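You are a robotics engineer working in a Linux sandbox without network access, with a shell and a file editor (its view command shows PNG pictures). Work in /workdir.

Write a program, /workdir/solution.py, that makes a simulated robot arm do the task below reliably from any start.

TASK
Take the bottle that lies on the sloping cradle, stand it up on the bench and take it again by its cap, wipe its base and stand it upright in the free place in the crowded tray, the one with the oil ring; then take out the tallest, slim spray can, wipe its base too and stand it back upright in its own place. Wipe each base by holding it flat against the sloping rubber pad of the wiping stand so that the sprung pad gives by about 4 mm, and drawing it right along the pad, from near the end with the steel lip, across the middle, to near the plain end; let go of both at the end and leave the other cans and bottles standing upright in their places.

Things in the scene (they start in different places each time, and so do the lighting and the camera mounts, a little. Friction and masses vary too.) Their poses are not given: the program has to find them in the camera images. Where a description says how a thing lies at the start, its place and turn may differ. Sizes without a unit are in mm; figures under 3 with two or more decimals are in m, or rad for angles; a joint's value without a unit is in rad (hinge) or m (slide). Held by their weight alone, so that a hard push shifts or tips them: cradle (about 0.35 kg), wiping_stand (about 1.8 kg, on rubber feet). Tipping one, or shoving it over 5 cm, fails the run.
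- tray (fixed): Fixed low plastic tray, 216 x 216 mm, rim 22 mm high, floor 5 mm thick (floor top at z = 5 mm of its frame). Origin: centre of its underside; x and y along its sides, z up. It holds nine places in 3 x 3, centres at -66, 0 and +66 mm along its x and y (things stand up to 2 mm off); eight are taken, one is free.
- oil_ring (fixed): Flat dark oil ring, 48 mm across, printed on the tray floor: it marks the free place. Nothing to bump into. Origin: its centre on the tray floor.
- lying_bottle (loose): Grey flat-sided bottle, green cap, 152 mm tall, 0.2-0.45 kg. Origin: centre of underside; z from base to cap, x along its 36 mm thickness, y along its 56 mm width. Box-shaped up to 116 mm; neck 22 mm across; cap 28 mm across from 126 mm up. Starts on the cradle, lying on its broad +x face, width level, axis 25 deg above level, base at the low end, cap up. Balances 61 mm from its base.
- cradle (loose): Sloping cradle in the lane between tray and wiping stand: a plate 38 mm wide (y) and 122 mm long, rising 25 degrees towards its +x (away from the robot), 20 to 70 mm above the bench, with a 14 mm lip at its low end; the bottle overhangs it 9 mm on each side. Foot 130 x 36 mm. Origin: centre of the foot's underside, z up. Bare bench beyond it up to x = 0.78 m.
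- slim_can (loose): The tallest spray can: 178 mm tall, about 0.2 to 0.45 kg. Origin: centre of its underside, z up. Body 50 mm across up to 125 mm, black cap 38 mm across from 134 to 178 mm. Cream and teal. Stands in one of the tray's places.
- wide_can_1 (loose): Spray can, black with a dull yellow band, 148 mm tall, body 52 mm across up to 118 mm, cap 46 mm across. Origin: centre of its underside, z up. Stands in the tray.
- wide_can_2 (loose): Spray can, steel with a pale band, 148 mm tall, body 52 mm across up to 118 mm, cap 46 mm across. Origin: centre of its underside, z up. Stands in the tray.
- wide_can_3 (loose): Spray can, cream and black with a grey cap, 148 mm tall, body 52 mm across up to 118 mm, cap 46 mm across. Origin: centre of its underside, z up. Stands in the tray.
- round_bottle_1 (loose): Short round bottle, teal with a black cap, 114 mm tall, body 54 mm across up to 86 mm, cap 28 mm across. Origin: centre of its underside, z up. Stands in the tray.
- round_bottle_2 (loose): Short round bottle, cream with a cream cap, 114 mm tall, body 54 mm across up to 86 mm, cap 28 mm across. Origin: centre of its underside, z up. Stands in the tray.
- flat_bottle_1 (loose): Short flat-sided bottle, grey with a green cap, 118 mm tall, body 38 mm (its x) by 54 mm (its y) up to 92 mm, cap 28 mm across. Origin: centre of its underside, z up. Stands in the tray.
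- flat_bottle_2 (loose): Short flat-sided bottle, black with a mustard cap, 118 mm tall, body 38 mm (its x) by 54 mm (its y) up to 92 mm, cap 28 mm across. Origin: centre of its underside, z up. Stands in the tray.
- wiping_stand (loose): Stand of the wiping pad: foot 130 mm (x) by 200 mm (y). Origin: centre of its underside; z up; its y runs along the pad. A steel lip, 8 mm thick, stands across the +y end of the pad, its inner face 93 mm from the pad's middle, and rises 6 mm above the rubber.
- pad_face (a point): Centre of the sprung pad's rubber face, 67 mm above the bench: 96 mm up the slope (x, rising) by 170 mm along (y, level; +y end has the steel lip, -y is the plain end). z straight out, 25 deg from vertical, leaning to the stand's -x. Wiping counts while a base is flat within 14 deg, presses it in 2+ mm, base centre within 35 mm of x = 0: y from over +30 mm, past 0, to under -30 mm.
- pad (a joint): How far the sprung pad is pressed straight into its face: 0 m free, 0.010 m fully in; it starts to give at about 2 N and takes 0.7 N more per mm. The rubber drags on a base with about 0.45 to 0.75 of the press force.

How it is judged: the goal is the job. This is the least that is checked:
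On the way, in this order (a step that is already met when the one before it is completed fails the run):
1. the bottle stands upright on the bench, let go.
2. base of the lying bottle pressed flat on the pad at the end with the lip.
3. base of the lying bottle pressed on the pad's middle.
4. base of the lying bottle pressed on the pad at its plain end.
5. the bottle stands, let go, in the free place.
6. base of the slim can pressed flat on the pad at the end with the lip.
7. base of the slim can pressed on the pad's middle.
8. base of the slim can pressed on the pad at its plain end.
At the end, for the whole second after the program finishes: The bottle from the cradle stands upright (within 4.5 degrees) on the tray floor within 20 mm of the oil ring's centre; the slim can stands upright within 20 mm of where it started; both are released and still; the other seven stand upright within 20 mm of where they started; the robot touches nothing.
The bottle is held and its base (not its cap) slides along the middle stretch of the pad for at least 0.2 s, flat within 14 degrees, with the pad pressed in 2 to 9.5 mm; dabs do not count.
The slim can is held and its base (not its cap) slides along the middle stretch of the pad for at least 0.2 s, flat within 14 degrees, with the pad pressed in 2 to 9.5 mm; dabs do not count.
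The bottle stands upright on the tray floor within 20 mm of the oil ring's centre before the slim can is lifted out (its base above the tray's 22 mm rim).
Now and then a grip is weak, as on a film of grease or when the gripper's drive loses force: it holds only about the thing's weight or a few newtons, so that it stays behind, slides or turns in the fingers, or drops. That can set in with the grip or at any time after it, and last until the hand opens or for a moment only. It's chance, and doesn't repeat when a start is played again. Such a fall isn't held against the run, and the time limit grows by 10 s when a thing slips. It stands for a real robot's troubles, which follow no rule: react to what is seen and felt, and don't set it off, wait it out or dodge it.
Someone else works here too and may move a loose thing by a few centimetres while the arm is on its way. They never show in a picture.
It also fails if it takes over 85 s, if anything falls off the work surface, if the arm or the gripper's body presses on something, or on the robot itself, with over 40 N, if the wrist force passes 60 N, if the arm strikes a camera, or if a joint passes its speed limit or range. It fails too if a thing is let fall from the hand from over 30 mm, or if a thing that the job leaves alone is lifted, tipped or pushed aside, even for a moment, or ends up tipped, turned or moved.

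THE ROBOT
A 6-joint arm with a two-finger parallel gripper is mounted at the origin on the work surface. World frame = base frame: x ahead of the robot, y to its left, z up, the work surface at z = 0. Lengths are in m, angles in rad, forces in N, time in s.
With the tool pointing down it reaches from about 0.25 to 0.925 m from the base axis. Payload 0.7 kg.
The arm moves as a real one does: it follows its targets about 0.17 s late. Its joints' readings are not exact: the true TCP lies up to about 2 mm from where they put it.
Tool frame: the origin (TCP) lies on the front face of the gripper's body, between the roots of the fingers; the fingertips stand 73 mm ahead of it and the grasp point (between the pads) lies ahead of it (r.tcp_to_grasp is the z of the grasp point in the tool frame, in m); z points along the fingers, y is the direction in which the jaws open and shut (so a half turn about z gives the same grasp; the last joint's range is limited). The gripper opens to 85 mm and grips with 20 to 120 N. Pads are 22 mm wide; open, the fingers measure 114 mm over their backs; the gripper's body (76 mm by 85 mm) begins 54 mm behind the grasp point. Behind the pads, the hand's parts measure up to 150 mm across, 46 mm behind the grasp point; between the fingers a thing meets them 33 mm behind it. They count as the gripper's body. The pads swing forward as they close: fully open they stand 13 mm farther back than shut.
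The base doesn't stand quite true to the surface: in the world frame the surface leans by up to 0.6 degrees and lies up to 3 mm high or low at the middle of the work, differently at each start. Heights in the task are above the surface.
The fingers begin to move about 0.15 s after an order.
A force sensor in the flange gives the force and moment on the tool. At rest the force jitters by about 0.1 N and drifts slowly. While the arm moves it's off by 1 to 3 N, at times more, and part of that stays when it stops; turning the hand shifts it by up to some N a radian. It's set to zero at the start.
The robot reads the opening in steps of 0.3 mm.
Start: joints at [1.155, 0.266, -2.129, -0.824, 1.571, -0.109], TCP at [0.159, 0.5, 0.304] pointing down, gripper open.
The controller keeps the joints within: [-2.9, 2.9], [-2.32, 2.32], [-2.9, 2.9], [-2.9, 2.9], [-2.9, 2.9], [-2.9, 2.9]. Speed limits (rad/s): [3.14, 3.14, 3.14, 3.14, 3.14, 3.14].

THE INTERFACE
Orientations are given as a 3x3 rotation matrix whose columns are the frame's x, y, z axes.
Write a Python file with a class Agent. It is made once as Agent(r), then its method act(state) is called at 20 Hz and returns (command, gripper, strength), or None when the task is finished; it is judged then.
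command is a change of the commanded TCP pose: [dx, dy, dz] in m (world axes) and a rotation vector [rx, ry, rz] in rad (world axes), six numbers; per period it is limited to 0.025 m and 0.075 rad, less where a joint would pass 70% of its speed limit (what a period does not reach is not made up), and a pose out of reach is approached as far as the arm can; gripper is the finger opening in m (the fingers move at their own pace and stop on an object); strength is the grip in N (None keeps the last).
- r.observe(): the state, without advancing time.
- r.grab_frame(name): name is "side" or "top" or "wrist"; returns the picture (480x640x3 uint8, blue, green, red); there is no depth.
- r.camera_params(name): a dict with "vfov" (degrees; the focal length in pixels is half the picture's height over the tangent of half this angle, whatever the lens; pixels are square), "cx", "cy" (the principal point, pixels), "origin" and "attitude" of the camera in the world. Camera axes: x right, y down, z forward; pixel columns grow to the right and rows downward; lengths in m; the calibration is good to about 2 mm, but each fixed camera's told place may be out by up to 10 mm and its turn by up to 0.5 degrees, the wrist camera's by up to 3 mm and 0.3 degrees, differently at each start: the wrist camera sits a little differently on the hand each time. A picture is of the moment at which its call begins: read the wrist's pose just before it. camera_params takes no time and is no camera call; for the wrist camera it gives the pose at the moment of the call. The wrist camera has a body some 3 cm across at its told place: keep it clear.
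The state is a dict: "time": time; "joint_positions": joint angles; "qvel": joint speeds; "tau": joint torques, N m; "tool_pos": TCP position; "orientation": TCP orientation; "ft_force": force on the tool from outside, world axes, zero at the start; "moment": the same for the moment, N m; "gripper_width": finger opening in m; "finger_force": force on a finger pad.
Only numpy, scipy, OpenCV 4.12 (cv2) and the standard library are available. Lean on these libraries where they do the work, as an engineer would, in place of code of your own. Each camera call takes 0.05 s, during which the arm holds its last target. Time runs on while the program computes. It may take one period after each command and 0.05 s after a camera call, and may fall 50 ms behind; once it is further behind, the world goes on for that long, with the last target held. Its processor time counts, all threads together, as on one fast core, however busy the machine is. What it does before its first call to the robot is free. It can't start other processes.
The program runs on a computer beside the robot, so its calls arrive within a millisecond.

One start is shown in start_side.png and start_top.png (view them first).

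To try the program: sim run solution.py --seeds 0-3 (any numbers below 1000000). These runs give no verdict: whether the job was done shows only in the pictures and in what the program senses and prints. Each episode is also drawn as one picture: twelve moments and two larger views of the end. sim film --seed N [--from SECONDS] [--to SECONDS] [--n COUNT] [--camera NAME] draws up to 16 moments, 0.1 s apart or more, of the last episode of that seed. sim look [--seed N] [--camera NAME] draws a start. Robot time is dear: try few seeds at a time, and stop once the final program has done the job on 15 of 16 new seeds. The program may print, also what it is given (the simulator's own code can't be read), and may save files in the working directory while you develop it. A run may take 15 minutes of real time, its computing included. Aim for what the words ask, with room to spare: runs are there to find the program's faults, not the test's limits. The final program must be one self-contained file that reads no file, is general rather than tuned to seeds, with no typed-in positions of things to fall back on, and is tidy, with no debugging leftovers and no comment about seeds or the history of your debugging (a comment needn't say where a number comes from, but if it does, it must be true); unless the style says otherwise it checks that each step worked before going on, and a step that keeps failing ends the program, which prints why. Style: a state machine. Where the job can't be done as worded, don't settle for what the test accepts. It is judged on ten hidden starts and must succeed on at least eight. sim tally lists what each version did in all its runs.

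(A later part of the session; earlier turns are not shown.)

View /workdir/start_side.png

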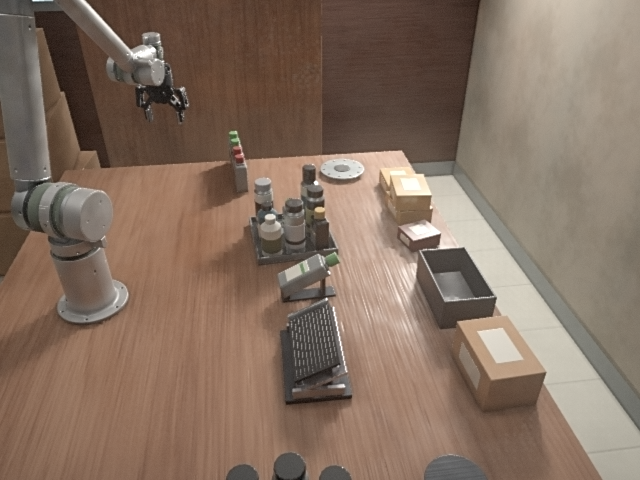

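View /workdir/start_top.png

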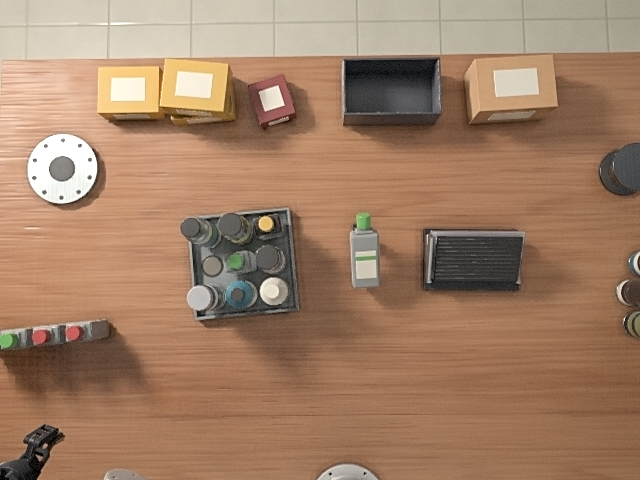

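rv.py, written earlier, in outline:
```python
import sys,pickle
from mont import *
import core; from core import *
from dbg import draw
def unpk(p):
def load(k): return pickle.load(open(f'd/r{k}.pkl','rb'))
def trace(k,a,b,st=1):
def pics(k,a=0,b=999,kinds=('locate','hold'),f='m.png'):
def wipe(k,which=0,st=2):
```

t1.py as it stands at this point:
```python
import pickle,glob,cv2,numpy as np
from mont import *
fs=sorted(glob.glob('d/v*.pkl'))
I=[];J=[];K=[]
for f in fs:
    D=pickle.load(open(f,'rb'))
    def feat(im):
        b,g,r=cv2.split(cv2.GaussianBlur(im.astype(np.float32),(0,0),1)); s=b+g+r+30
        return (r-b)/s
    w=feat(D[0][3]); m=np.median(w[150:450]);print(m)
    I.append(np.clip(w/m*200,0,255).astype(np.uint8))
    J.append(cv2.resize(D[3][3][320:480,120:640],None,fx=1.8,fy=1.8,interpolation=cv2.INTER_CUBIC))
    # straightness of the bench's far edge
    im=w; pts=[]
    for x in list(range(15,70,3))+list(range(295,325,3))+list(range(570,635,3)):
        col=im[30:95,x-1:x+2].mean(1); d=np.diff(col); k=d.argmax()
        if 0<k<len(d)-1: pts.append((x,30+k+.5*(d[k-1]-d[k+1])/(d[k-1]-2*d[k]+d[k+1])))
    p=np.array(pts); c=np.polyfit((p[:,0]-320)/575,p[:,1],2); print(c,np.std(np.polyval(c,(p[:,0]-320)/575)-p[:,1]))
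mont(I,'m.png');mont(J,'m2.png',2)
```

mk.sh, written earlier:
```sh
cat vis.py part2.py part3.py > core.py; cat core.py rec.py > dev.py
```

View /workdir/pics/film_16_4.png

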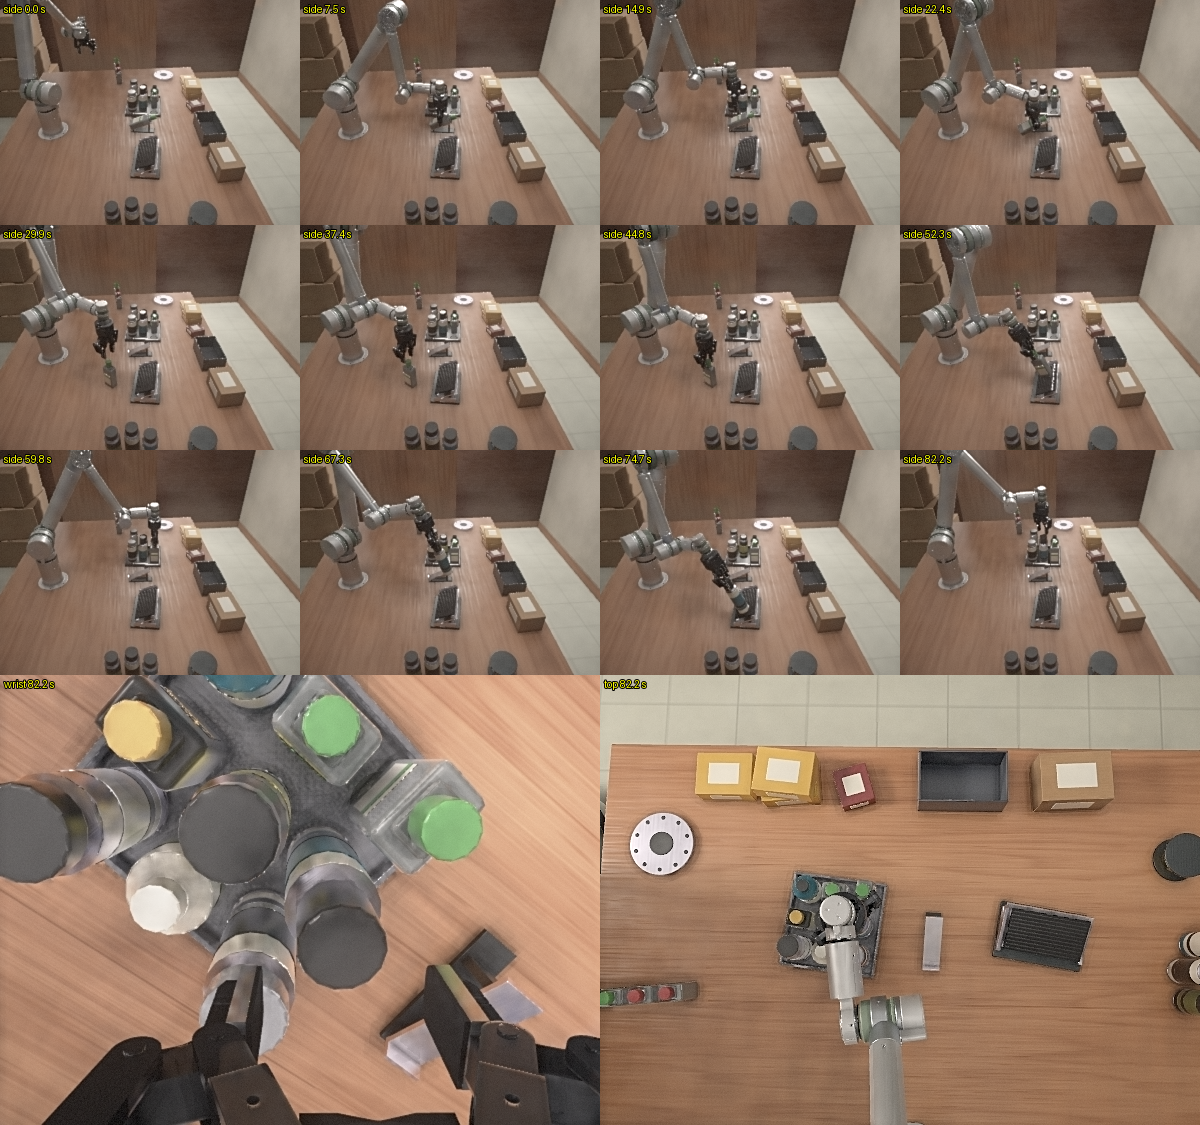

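```bash
cd /workdir && sed -n 288,410p part3.py; cat mk.sh ed.py
```

```bash
cd /workdir && cat > t1.py <<'E'
from rv import *
import glob
for f in sorted(glob.glob('d/r*.pkl')):
    k=f[3:-4]
    try: L,N=load(k)
    except Exception as e: print(k,e); continue
    S=[n for n in N if n[0]=='locate' and n[2]=='stand']
    q=np.array([l['joint_positions'] for l in L if l['step']=='wipe'])
    if S and len(q): print(k,S[-1][5][:2,3].round(3),round(heading(S[-1][5][:,0])/DEG),q.min(0),q.max(0))
L,N=load(40917)
p=None
for l in L:
    if l['step']!=p: print(round(l['time'],1),l['step'],l['tool_pos']*1000,l['gripper_width'],l['finger_force']);p=l['step']
E
python3 t1.py
```

View /workdir/pics/part_0_4.png

```text
            width, depth = (2 * thing.half_x, 0.067) if quarter % 2 else (width, 0.061)
        opening = min(width + 0.03, FULLY_OPEN)
        to_stand = product((65, 78), (0, 0.018, 0.036), (0, np.pi))
        to_move = product((90, 105, 120, 70), (0, -0.025, 0.025), (0, np.pi))
        for options, plan in ((to_stand, self.plan_standing), (to_move, self.plan_laying)):
            for lean, beyond, flip in options:
                grip = grip_pose(thing.balance + beyond, depth, roll, lean * DEG) @ turn(Z * flip)
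                tool = self.pose @ grip
                joints = [inverse(raised(tool, height)) for height in (0, 0.04, 0.1)]
                if self.clearance(joints, blocks, opening) > 2 * MM and plan(grip, tool) is not None:
                    return grip, width, opening
        raise Missing(f"the {thing.name} lies where it cannot be gripped")

    # ------------------------------------------------------------ moving

    def command(self, pose):
        """One period: order a pose, then see that the fingers still press on what they hold. A weak
        grip is no reason to stop half way across the tray, the worst place for a drop."""
        step = np.r_[pose[:3, 3] - self.target[:3, 3], rotvec_between(self.target, pose)]
        self.target = pose
        yield step
        if self.hold is not None:
            if self.state["gripper_width"] < self.least_width:
                raise Slip("the fingers have lost their hold")
            crossing_tray = self.in_tray(self.tool @ self.hold.pose) and np.hypot(*step[:2]) > MM
            if self.state["finger_force"] < self.least_force and not crossing_tray:
                raise Slip("the grip has lost its force")

    def wait(self, seconds):
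        """Hold still; returns the mean force."""
        forces = []
        for _ in range(round(seconds / PERIOD)):
            yield from self.command(self.target)
            forces.append(self.force)
        return np.mean(forces, 0)

    def settle(self):
        for _ in range(12):
            yield from self.command(self.target)
            if abs(np.array(self.state["qvel"])).max() < 0.025:
                break

    def halt(self):
        """Take the commanded pose back to where the arm is."""
        start, gap = self.target, self.tool[:3, 3] - self.target[:3, 3]
        count = int(np.linalg.norm(gap) / 0.022) + 1
        for i in range(count):
            yield from self.command(shift(*gap * (i + 1) / count) @ start)

    def follow(self, path, pace, limit=20.0):
        """Run smoothly along path(0..1); stop if the force changes by more than the limit."""
        knots = [path(s) for s in np.linspace(0, 1, 7)]
        joints = [inverse(pose) for pose in knots]
        if any(q is None for q in joints):
            raise Setback("the way leads out of reach")
        length = 6 * max(np.linalg.norm(b[:3, 3] - a[:3, 3]) for a, b in zip(knots, knots[1:]))
        angle = 6 * max(np.linalg.norm(rotvec_between(a, b)) for a, b in zip(knots, knots[1:]))
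        sweep = 6 * abs(np.diff(joints, axis=0)).max()
        cruise = max(length / pace.speed, angle / pace.spin, sweep / JOINT_SPEED)
        if cruise < 1e-4:
            return
        push = max(length / pace.acceleration, angle / pace.spin_up)
        ramp = min(push / cruise, np.sqrt(push))
        count = int(np.ceil((push / ramp + ramp) / PERIOD))
        times = (np.arange(count) + 0.5) * PERIOD
        speeds = np.minimum(np.minimum(times, count * PERIOD - times), ramp)
        before = deque([self.force], 10)
        for s in np.cumsum(speeds) / speeds.sum():
            yield from self.command(path(s))
            if np.linalg.norm(self.force - np.median(before, 0)) > limit:
                yield from self.halt()
                raise Blocked("something is in the way")
            before.append(self.force)

    def slide(self, goal, pace, limit=20.0):
        """Move in a straight line."""
        start = self.target
        step = np.r_[goal[:3, 3] - start[:3, 3], rotvec_between(start, goal)]
        yield from self.follow(lambda s: nudge(start, s * step, start[:3, 3]), pace, limit)

    def travel(self, goal):
        """Move in joint space, going over the top of whatever is in the way, and come to rest."""
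        blocks, start = self.blocks(stray=25), self.target
        opening = max(self.opening, self.state["gripper_width"])
        load = None if self.hold is None else self.hold.pose
        ends = [self.clearance([inverse(pose)], blocks, opening, load) for pose in (start, goal)]
        for height in np.arange(min(start[2, 3], goal[2, 3]), 0.6, 0.025):
            stops = [raised(pose, max(height - pose[2, 3], 0)) for pose in (start, goal)]
            first, last = map(inverse, stops)
            if first is not None and last is not None:
                room = self.clearance(np.linspace(first, last, 16), blocks, opening, load)
                if room > np.clip(min(ends) - 2 * MM, 0.012, 0.02):
                    break
        else:
            raise Setback("there is no clear way there")
        pace = EMPTY if load is None else LOADED
        yield from self.slide(stops[0], pace)
        yield from self.follow(lambda s: forward(first + s * (last - first))[0], pace)
        yield from self.slide(goal, pace)
        yield from self.settle()

    def feel(self, direction, distance, threshold, speed):
        """Creep along a direction until something pushes back. Returns the force before the touch."""
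        start, recent = self.target, deque([self.force], 12)
        for gone in np.arange(1, distance / (speed * PERIOD)) * speed * PERIOD:
            yield from self.command(shift(*direction * gone) @ start)
            free = np.median(recent, 0)
            if (free - self.force) @ direction > threshold:
                yield from self.halt()
                return free
            recent.append(self.force)
        raise Setback("nothing is felt where the surface should be")

    def lower_onto(self, tool, doubt):
        """Bring the held thing down until it rests, which is expected within doubt of the given tool pose."""
        if self.target[2, 3] > tool[2, 3] + doubt:
            yield from self.slide(raised(tool, doubt), CAREFUL, limit=4.5)
        yield from self.settle()
        yield from self.feel(-Z, 2 * doubt + 0.01, 1.8, 0.013 if doubt < 0.02 else 0.018)
        self.note("touch", (self.tool[2, 3] - tool[2, 3]) / MM)

    def set_fingers(self, opening):
        self.opening = opening
cat vis.py part2.py part3.py > core.py; cat core.py rec.py > dev.py
def edit(f,*pairs):
    s=open(f).read()
    for a,b in pairs:
        assert s.count(a)==1,(s.count(a),a)
        s=s.replace(a,b)
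    open(f,'w').write(s)
```

```text
12944 [ 0.53 -0.16] 3 [-0.66  0.15 -2.61 -1.99  1.57 -0.67] [ 0.57  0.56 -1.72 -0.47  1.86  1.81]
17798 [ 0.51 -0.12] -4 [-0.6  -0.05 -2.7  -2.17  1.57 -0.48] [ 0.69  0.61 -1.66 -0.45  1.78  0.29]
18229 [ 0.56 -0.3 ] -5 [-1.12  0.17 -2.64 -1.75  1.56 -2.65] [ 0.07  0.6  -1.91 -0.5   1.86  2.02]
19601 [0.56 0.3 ] -12 [-0.25  0.07 -2.52 -1.67  1.23 -0.26] [ 0.67  0.61 -1.77 -0.5   1.58  0.83]
21993 [0.62 0.24] -14 [-0.42  0.16 -2.4  -1.68  1.26 -0.95] [ 0.55  0.64 -1.7  -0.46  1.58  1.91]
24707 [ 0.57 -0.24] -13 [-0.69  0.1  -2.48 -1.86  1.57 -0.46] [ 0.2   0.59 -1.9  -0.51  1.77  0.05]
24941 [0.6  0.22] 14 [-0.49  0.16 -2.37 -1.85  1.52 -2.13] [ 0.37  0.62 -1.52 -0.4   1.62  0.29]
26782 [0.58 0.18] -10 [-0.61  0.05 -2.48 -1.86  1.32 -0.56] [ 0.43  0.6  -1.58 -0.42  1.58  1.73]
27239 [ 0.55 -0.28] 7 [-0.81  0.18 -2.54 -1.68  1.57 -0.88] [ 0.22  0.57 -1.85 -0.51  1.93  0.12]
40917 [ 0.5  -0.28] -9 [-0.87  0.04 -2.56 -1.91  1.57 -0.67] [ 0.13  0.55 -1.98 -0.54  1.86 -0.19]
46516 [ 0.49 -0.32] -10 [-0.94  0.05 -2.55 -1.93  1.56 -2.38] [ 0.18  0.58 -2.03 -0.56  1.87  0.18]
50864 [0.58 0.27] -13 [-0.43  0.25 -2.34 -1.7   1.25 -1.21] [ 0.6   0.62 -1.67 -0.45  1.58  1.85]
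51159 [0.5  0.15] 10 [-0.93 -0.07 -2.7  -2.15  1.49 -0.81] [ 0.55  0.6  -1.84 -0.51  1.64  2.53]
52515 [0.57 0.23] 10 [-0.53 -0.   -2.61 -1.9   1.43 -1.61] [ 0.49  0.6  -1.98 -0.52  1.57  0.31]
55618 [ 0.56 -0.34] -11 [-0.85  0.19 -2.34 -1.73  1.56 -2.02] [ 0.12  0.61 -1.82 -0.5   1.84  0.12]
5831 [ 0.6  -0.27] -4 [-0.74  0.16 -2.34 -1.75  1.56 -2.68] [ 0.39  0.62 -1.9  -0.51  1.85  1.31]
6771 [ 0.5  -0.16] 10 [-0.74 -0.1  -2.71 -1.99  1.57 -0.87] [ 0.61  0.52 -1.77 -0.49  1.92  0.59]
70155 [0.5  0.15] 10 [-0.92 -0.07 -2.65 -2.07  1.49 -0.52] [ 0.34  0.57 -2.24 -0.61  1.56  0.18]
7483 [0.56 0.16] 9 [-0.74  0.11 -2.51 -1.88  1.52  0.11] [ 0.29  0.55 -2.34 -0.88  1.58  1.92]
76323 [0.58 0.25] 6 [-0.55  0.01 -2.62 -1.85  1.4  -1.46] [ 0.49  0.62 -1.65 -0.45  1.57  0.35]
77268 [ 0.55 -0.14] -8 [-0.74 -0.05 -2.67 -1.98  1.57 -0.74] [ 0.61  0.56 -1.74 -0.47  1.75  0.59]
78460 [ 0.52 -0.31] 9 [-1.12 -0.11 -2.65 -1.63  1.57 -1.04] [ 0.18  0.55 -1.92 -0.53  1.96  2.02]
78646 [ 0.64 -0.25] -9 [-0.63  0.21 -2.33 -1.72  1.57 -2.41] [ 0.25  0.66 -1.59 -0.43  1.77  1.16]
80613 [ 0.55 -0.14] -8 [-0.56  0.04 -2.64 -1.98  1.56 -0.38] [ 0.61  0.57 -1.75 -0.47  1.75  0.59]
83056 [0.55 0.27] -11 [-0.56  0.2  -2.44 -1.78  1.2  -0.56] [ 0.66  0.59 -1.74 -0.47  1.57  0.79]
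83392 [ 0.52 -0.31] 9 [-0.92  0.18 -2.43 -1.62  1.56 -1.03] [ 0.18  0.55 -1.92 -0.53  1.96  0.18]
0.0 survey [158.46 500.28 303.39] 0.08549999999999999 0.0
0.1 map_tray [158.46 500.29 303.41] 0.08549999999999999 0.0
2.5 take_by_body [451.73 126.19 413.73] 0.08489999999999999 0.0
6.2 back_off [487.15 -44.05 125.56] 0.0549 128.17477941513062
10.1 take_by_body [487.76 -43.51 236.12] 0.054599999999999996 124.75713760564759
10.5 rescue [487.77 -43.51 245.13] 0.060599999999999994 0.0
11.4 find [491.41 -44.43 272.92] 0.08489999999999999 0.0
13.3 take_by_body [430.83 -96.54 414.21] 0.08489999999999999 0.0
14.8 find [463.93 -23.72 208.09] 0.08489999999999999 0.0
17.1 take_by_body [415.19 -87.67 414.34] 0.08489999999999999 0.0
21.1 stand_on_bench [484.56 -33.94 154.08] 0.054599999999999996 105.44228196144104
26.6 take_by_cap [ 257.85 -321.44  119.23] 0.0846 0.0
31.6 rescue [ 328.99 -250.27  197.99] 0.027299999999999998 21.551800668239594
33.2 find [ 330.01 -251.23  253.36] 0.045899999999999996 0.0
35.4 take_by_cap [ 275.33 -307.83  414.13] 0.08489999999999999 0.0
38.7 rescue [ 324.29 -245.46  196.89] 0.027299999999999998 24.092269241809845
40.3 find [ 328.1  -249.13  257.95] 0.045899999999999996 0.0
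42.5 take_by_cap [ 275.82 -307.19  414.11] 0.08489999999999999 0.0
46.1 wipe [ 324.7  -245.2   208.83] 0.025799999999999997 98.27308058738708
54.3 put_in_tray [ 400.81 -325.51  257.15] 0.025799999999999997 98.34214925765991
60.5 check_placed [574.55 112.35 244.9 ] 0.045899999999999996 0.0
60.8 next_thing [575.12 112.4  262.35] 0.045899999999999996 0.0
60.9 take_by_cap [575.36 112.42 262.81] 0.045899999999999996 0.0
66.1 wipe [508.69 122.66 392.37] 0.0363 100.08996605873108
74.6 put_in_tray [ 397.85 -323.81  274.49] 0.0363 100.12549996376038
80.4 check_placed [509.7  125.19 263.41] 0.05639999999999999 0.0
80.8 next_thing [510.02 125.51 280.82] 0.05639999999999999 0.0
80.9 None [510.24 125.54 281.28] 0.05639999999999999 0.0
```

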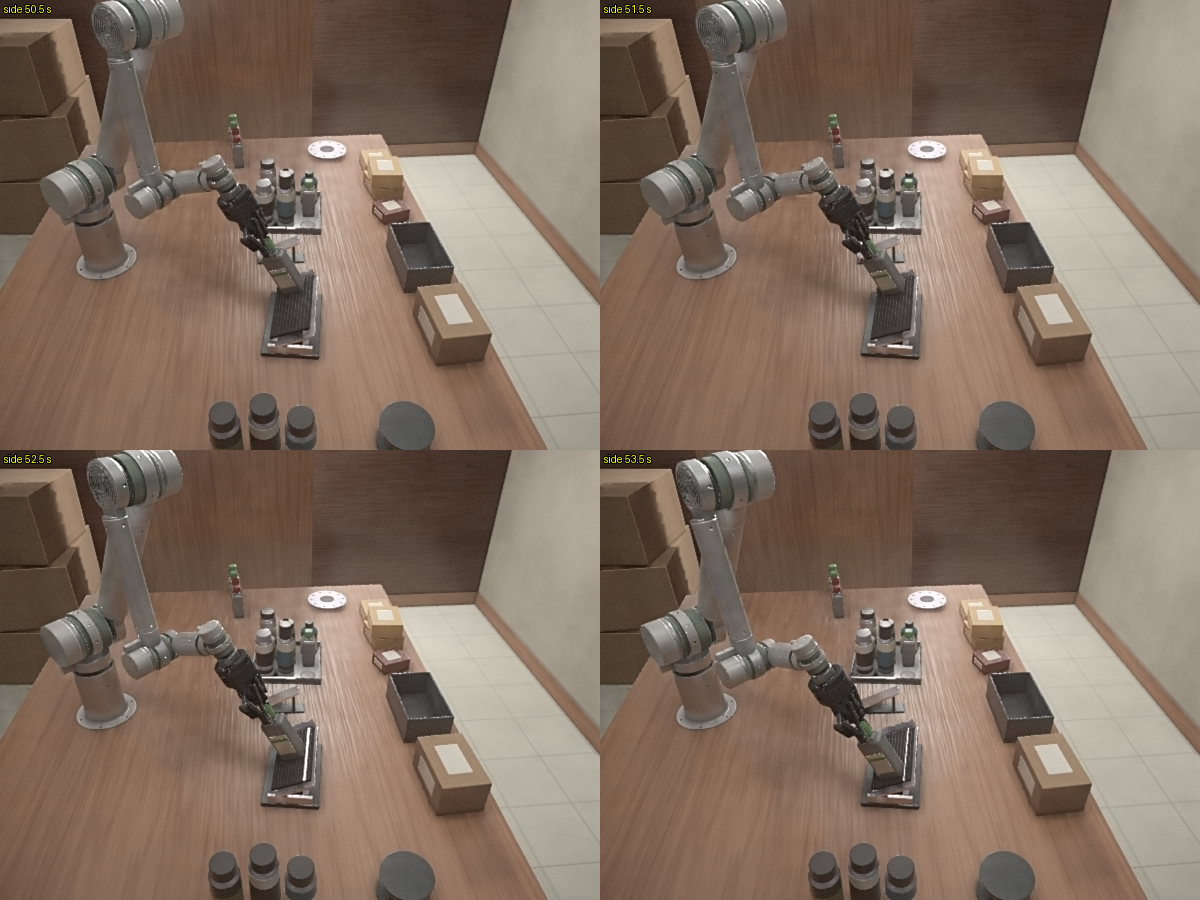

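```bash
cd /workdir && cat > t2.py <<'E'
import core; from core import *
core.JOINT_RANGE=np.array([2.9,2.32,2.9,2.9,2.9,2.9])
for x in (.46,.47,.48,.49,.50,.52):
  row=[]
  for y in (.12,.15,.18,.22):
    w=0
    for th in (BOTTLE,CAN):
      g=grip_pose(th.cap_hold,.054,0)
      for a,h in ((.05,.05),(.05,0),(-.055,-.004),(-.055,.016)):
        q=inverse(planar(x,y,0,0)@PAD_FACE@shift(WIPE_LINE,a,h)@g); w=max(w,9 if q is None else -q[2])
    row.append(round(w,2))
  print(x,row)
E
python3 t2.py; python3 -c "
import cv2,numpy as np
c=[cv2.imread(f'pics/film_54_{s}.png')[675:] for s in range(108,115)]
cv2.imwrite('m1.png',np.vstack(c[:4]));cv2.imwrite('m2.png',np.vstack(c[4:]))
"; sim film --seed 105 --from 21 --to 31 --n 12 --camera wrist; sim film --seed 115 --from 25 --to 30 --n 6 --camera top
```

View /workdir/m1.png

View /workdir/m2.png

```text
0.46 [9, 9, np.float64(2.8), np.float64(2.74)]
0.47 [9, np.float64(2.8), np.float64(2.77), np.float64(2.72)]
0.48 [np.float64(2.79), np.float64(2.77), np.float64(2.74), np.float64(2.69)]
0.49 [np.float64(2.76), np.float64(2.74), np.float64(2.71), np.float64(2.67)]
0.5 [np.float64(2.73), np.float64(2.71), np.float64(2.69), np.float64(2.64)]
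0.52 [np.float64(2.68), np.float64(2.66), np.float64(2.63), np.float64(2.59)]
picture: /workdir/pics/part_3_105.png
picture: /workdir/pics/part_4_115.png
```

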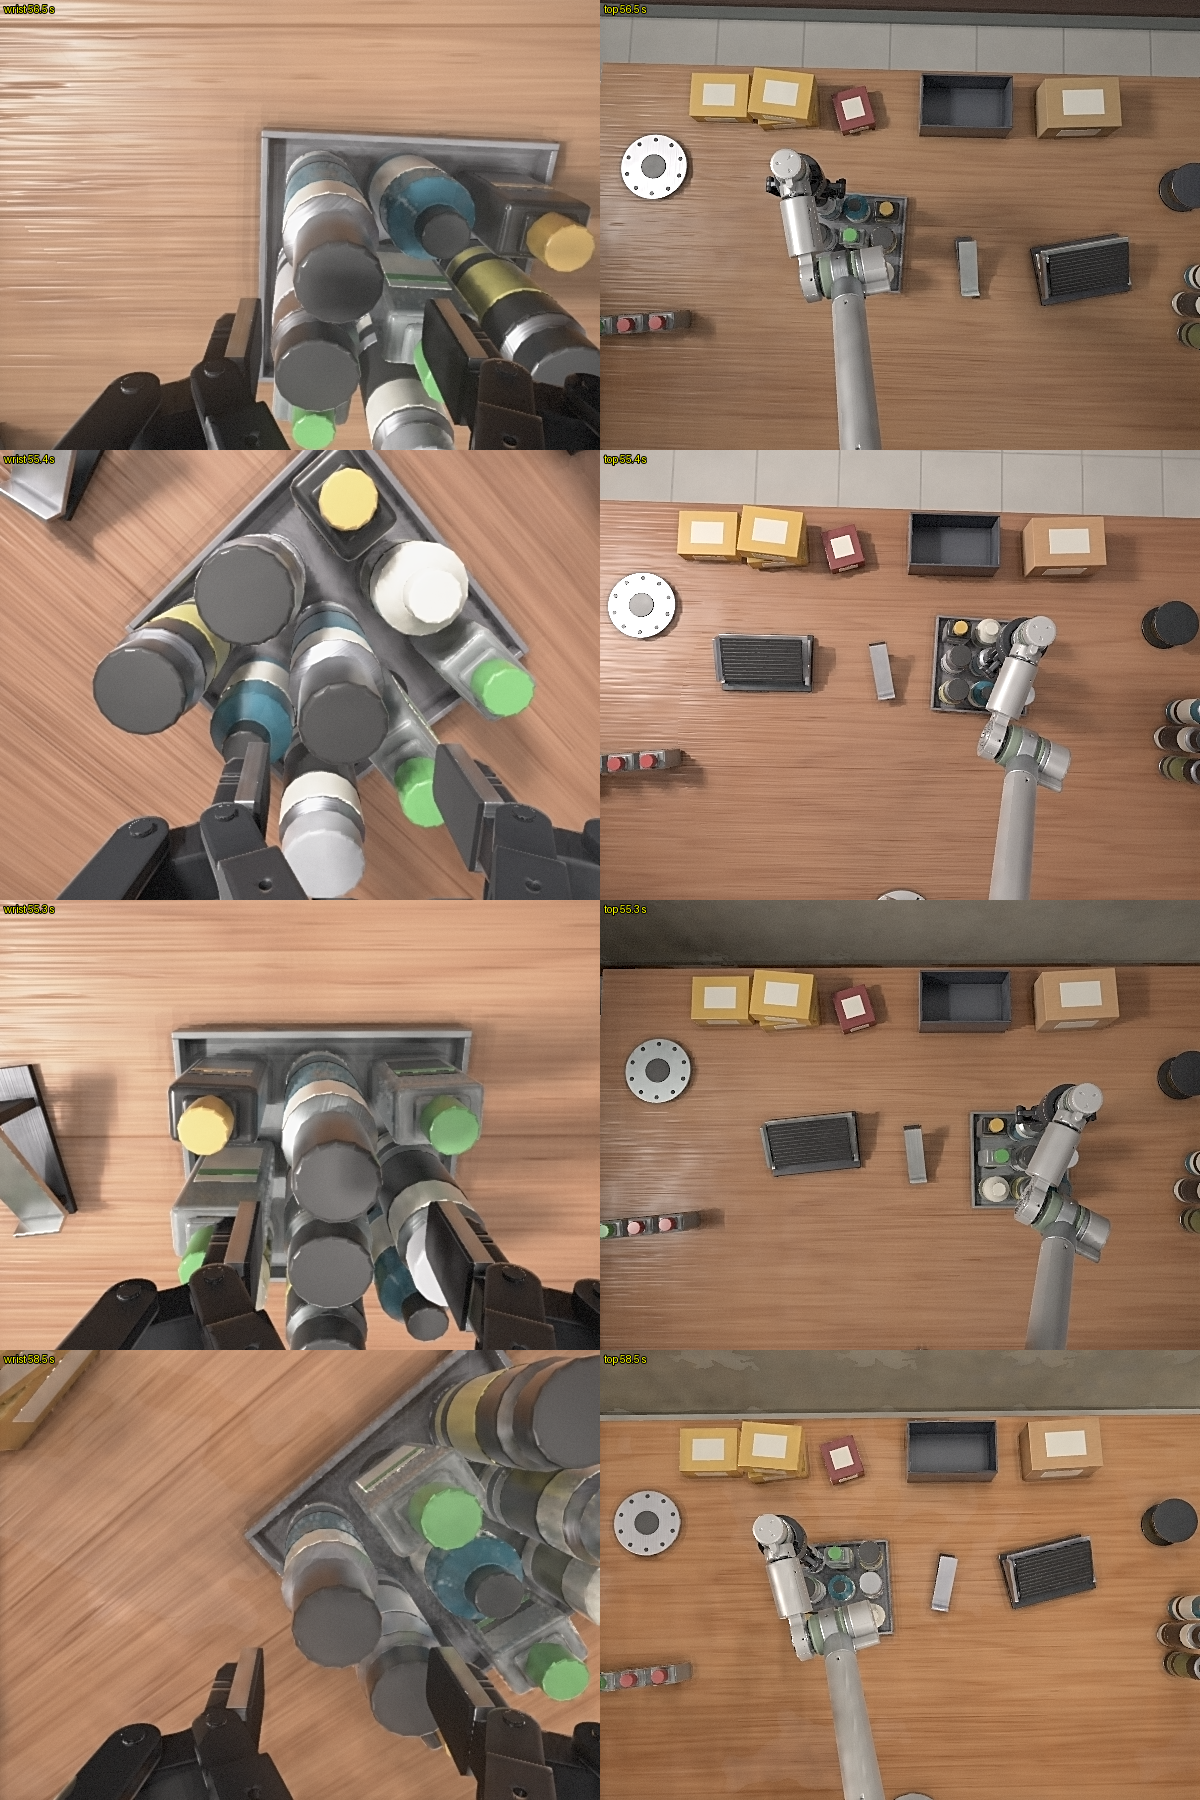

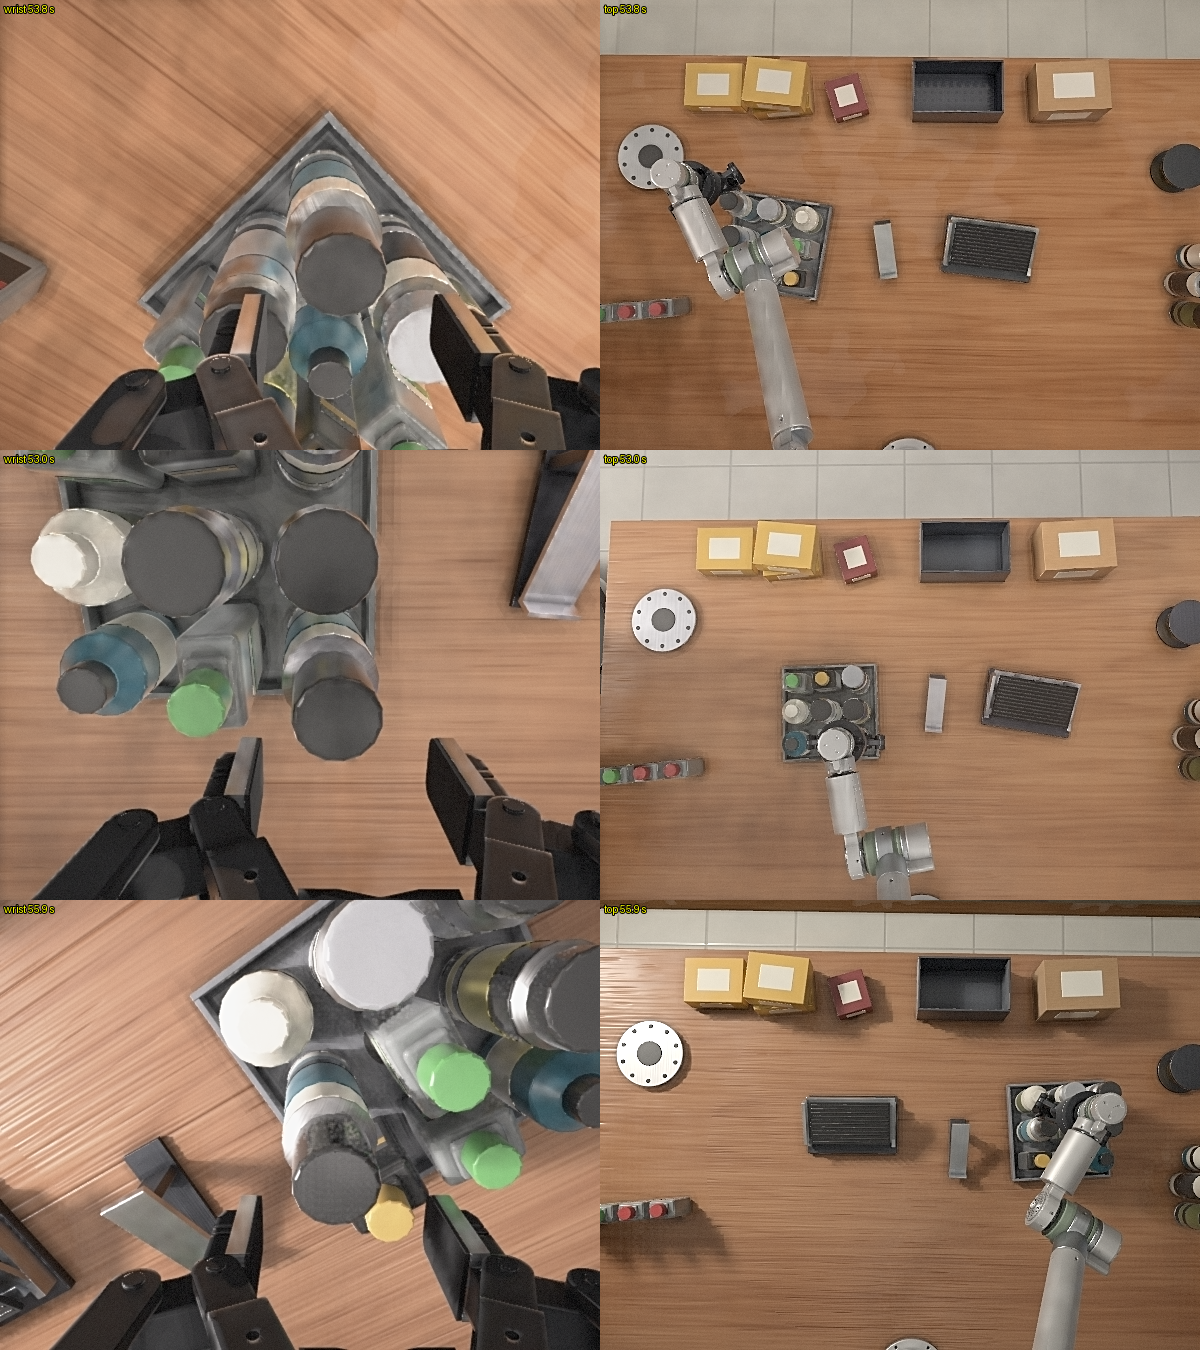

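View /workdir/pics/part_3_105.png

View /workdir/pics/part_4_115.png

```bash
cd /workdir && grep -nE '^(import|from) |open\(|seed|note\(|pickle' solution.py; wc -l solution.py; sim tally solution.py | tail -1
```

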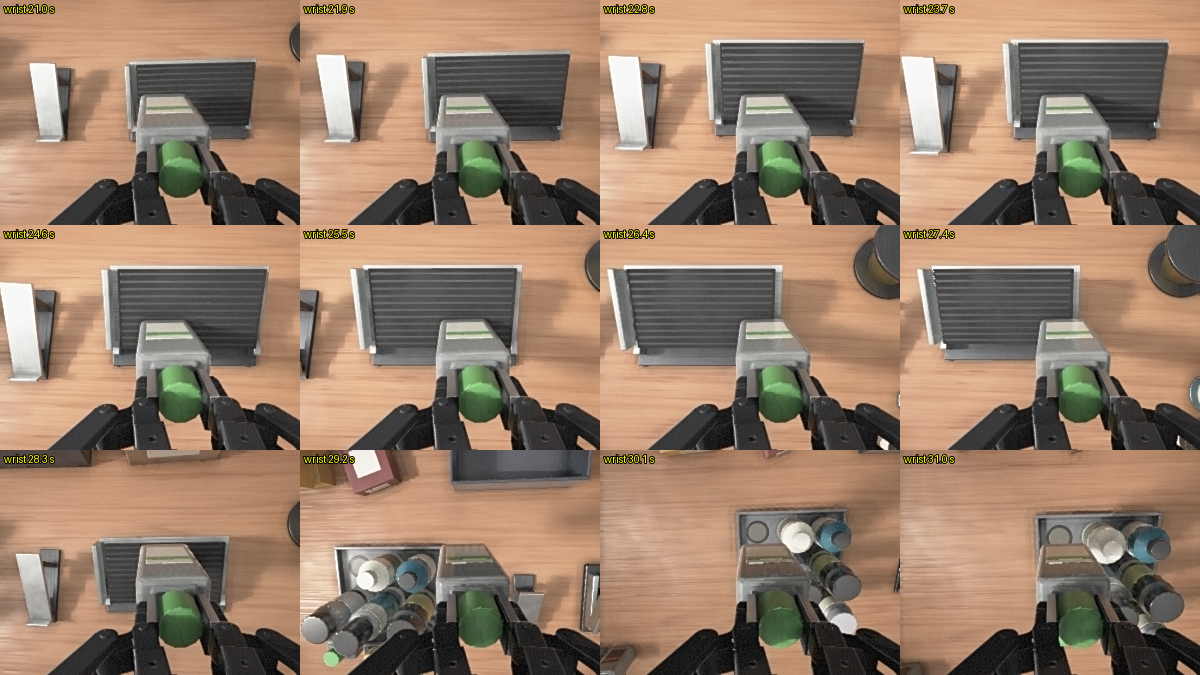

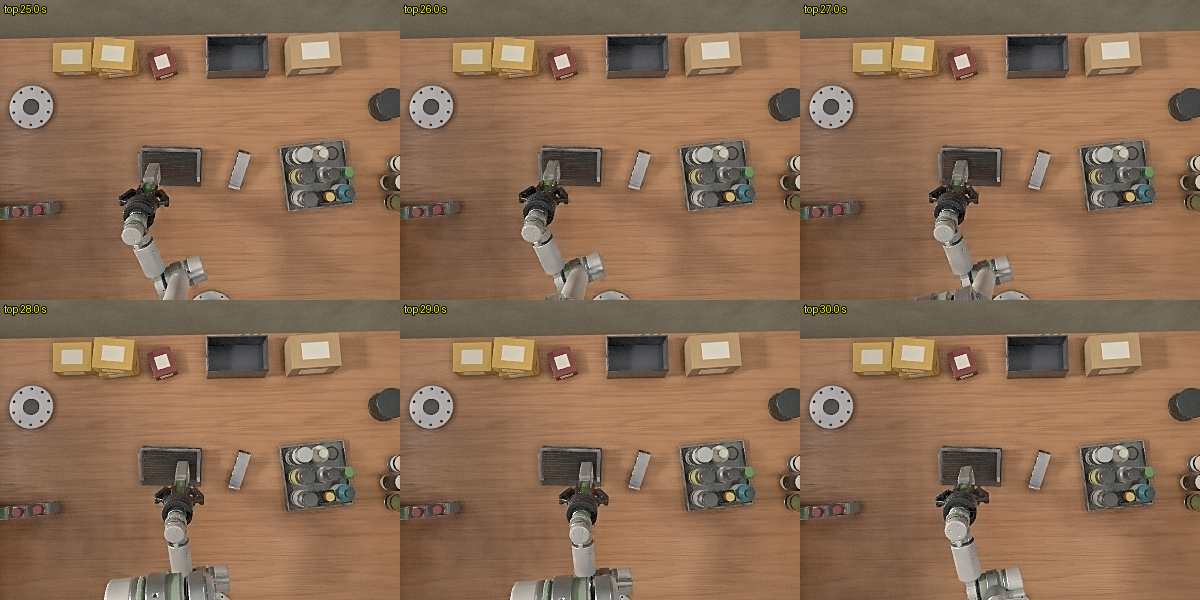

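```text
7:from collections import Counter, deque, namedtuple
8:from contextlib import suppress
9:from copy import copy
10:from itertools import product
12:import cv2
13:import numpy as np
14:from scipy.optimize import linear_sum_assignment
15:from scipy.spatial.transform import Rotation
1234 solution.py
version 11, solution.py as it stands: 16 runs, on seeds 100-115; peak wrist force 29 N, highest fall 0 mm, largest shift of a thing to be left alone 3 mm
```

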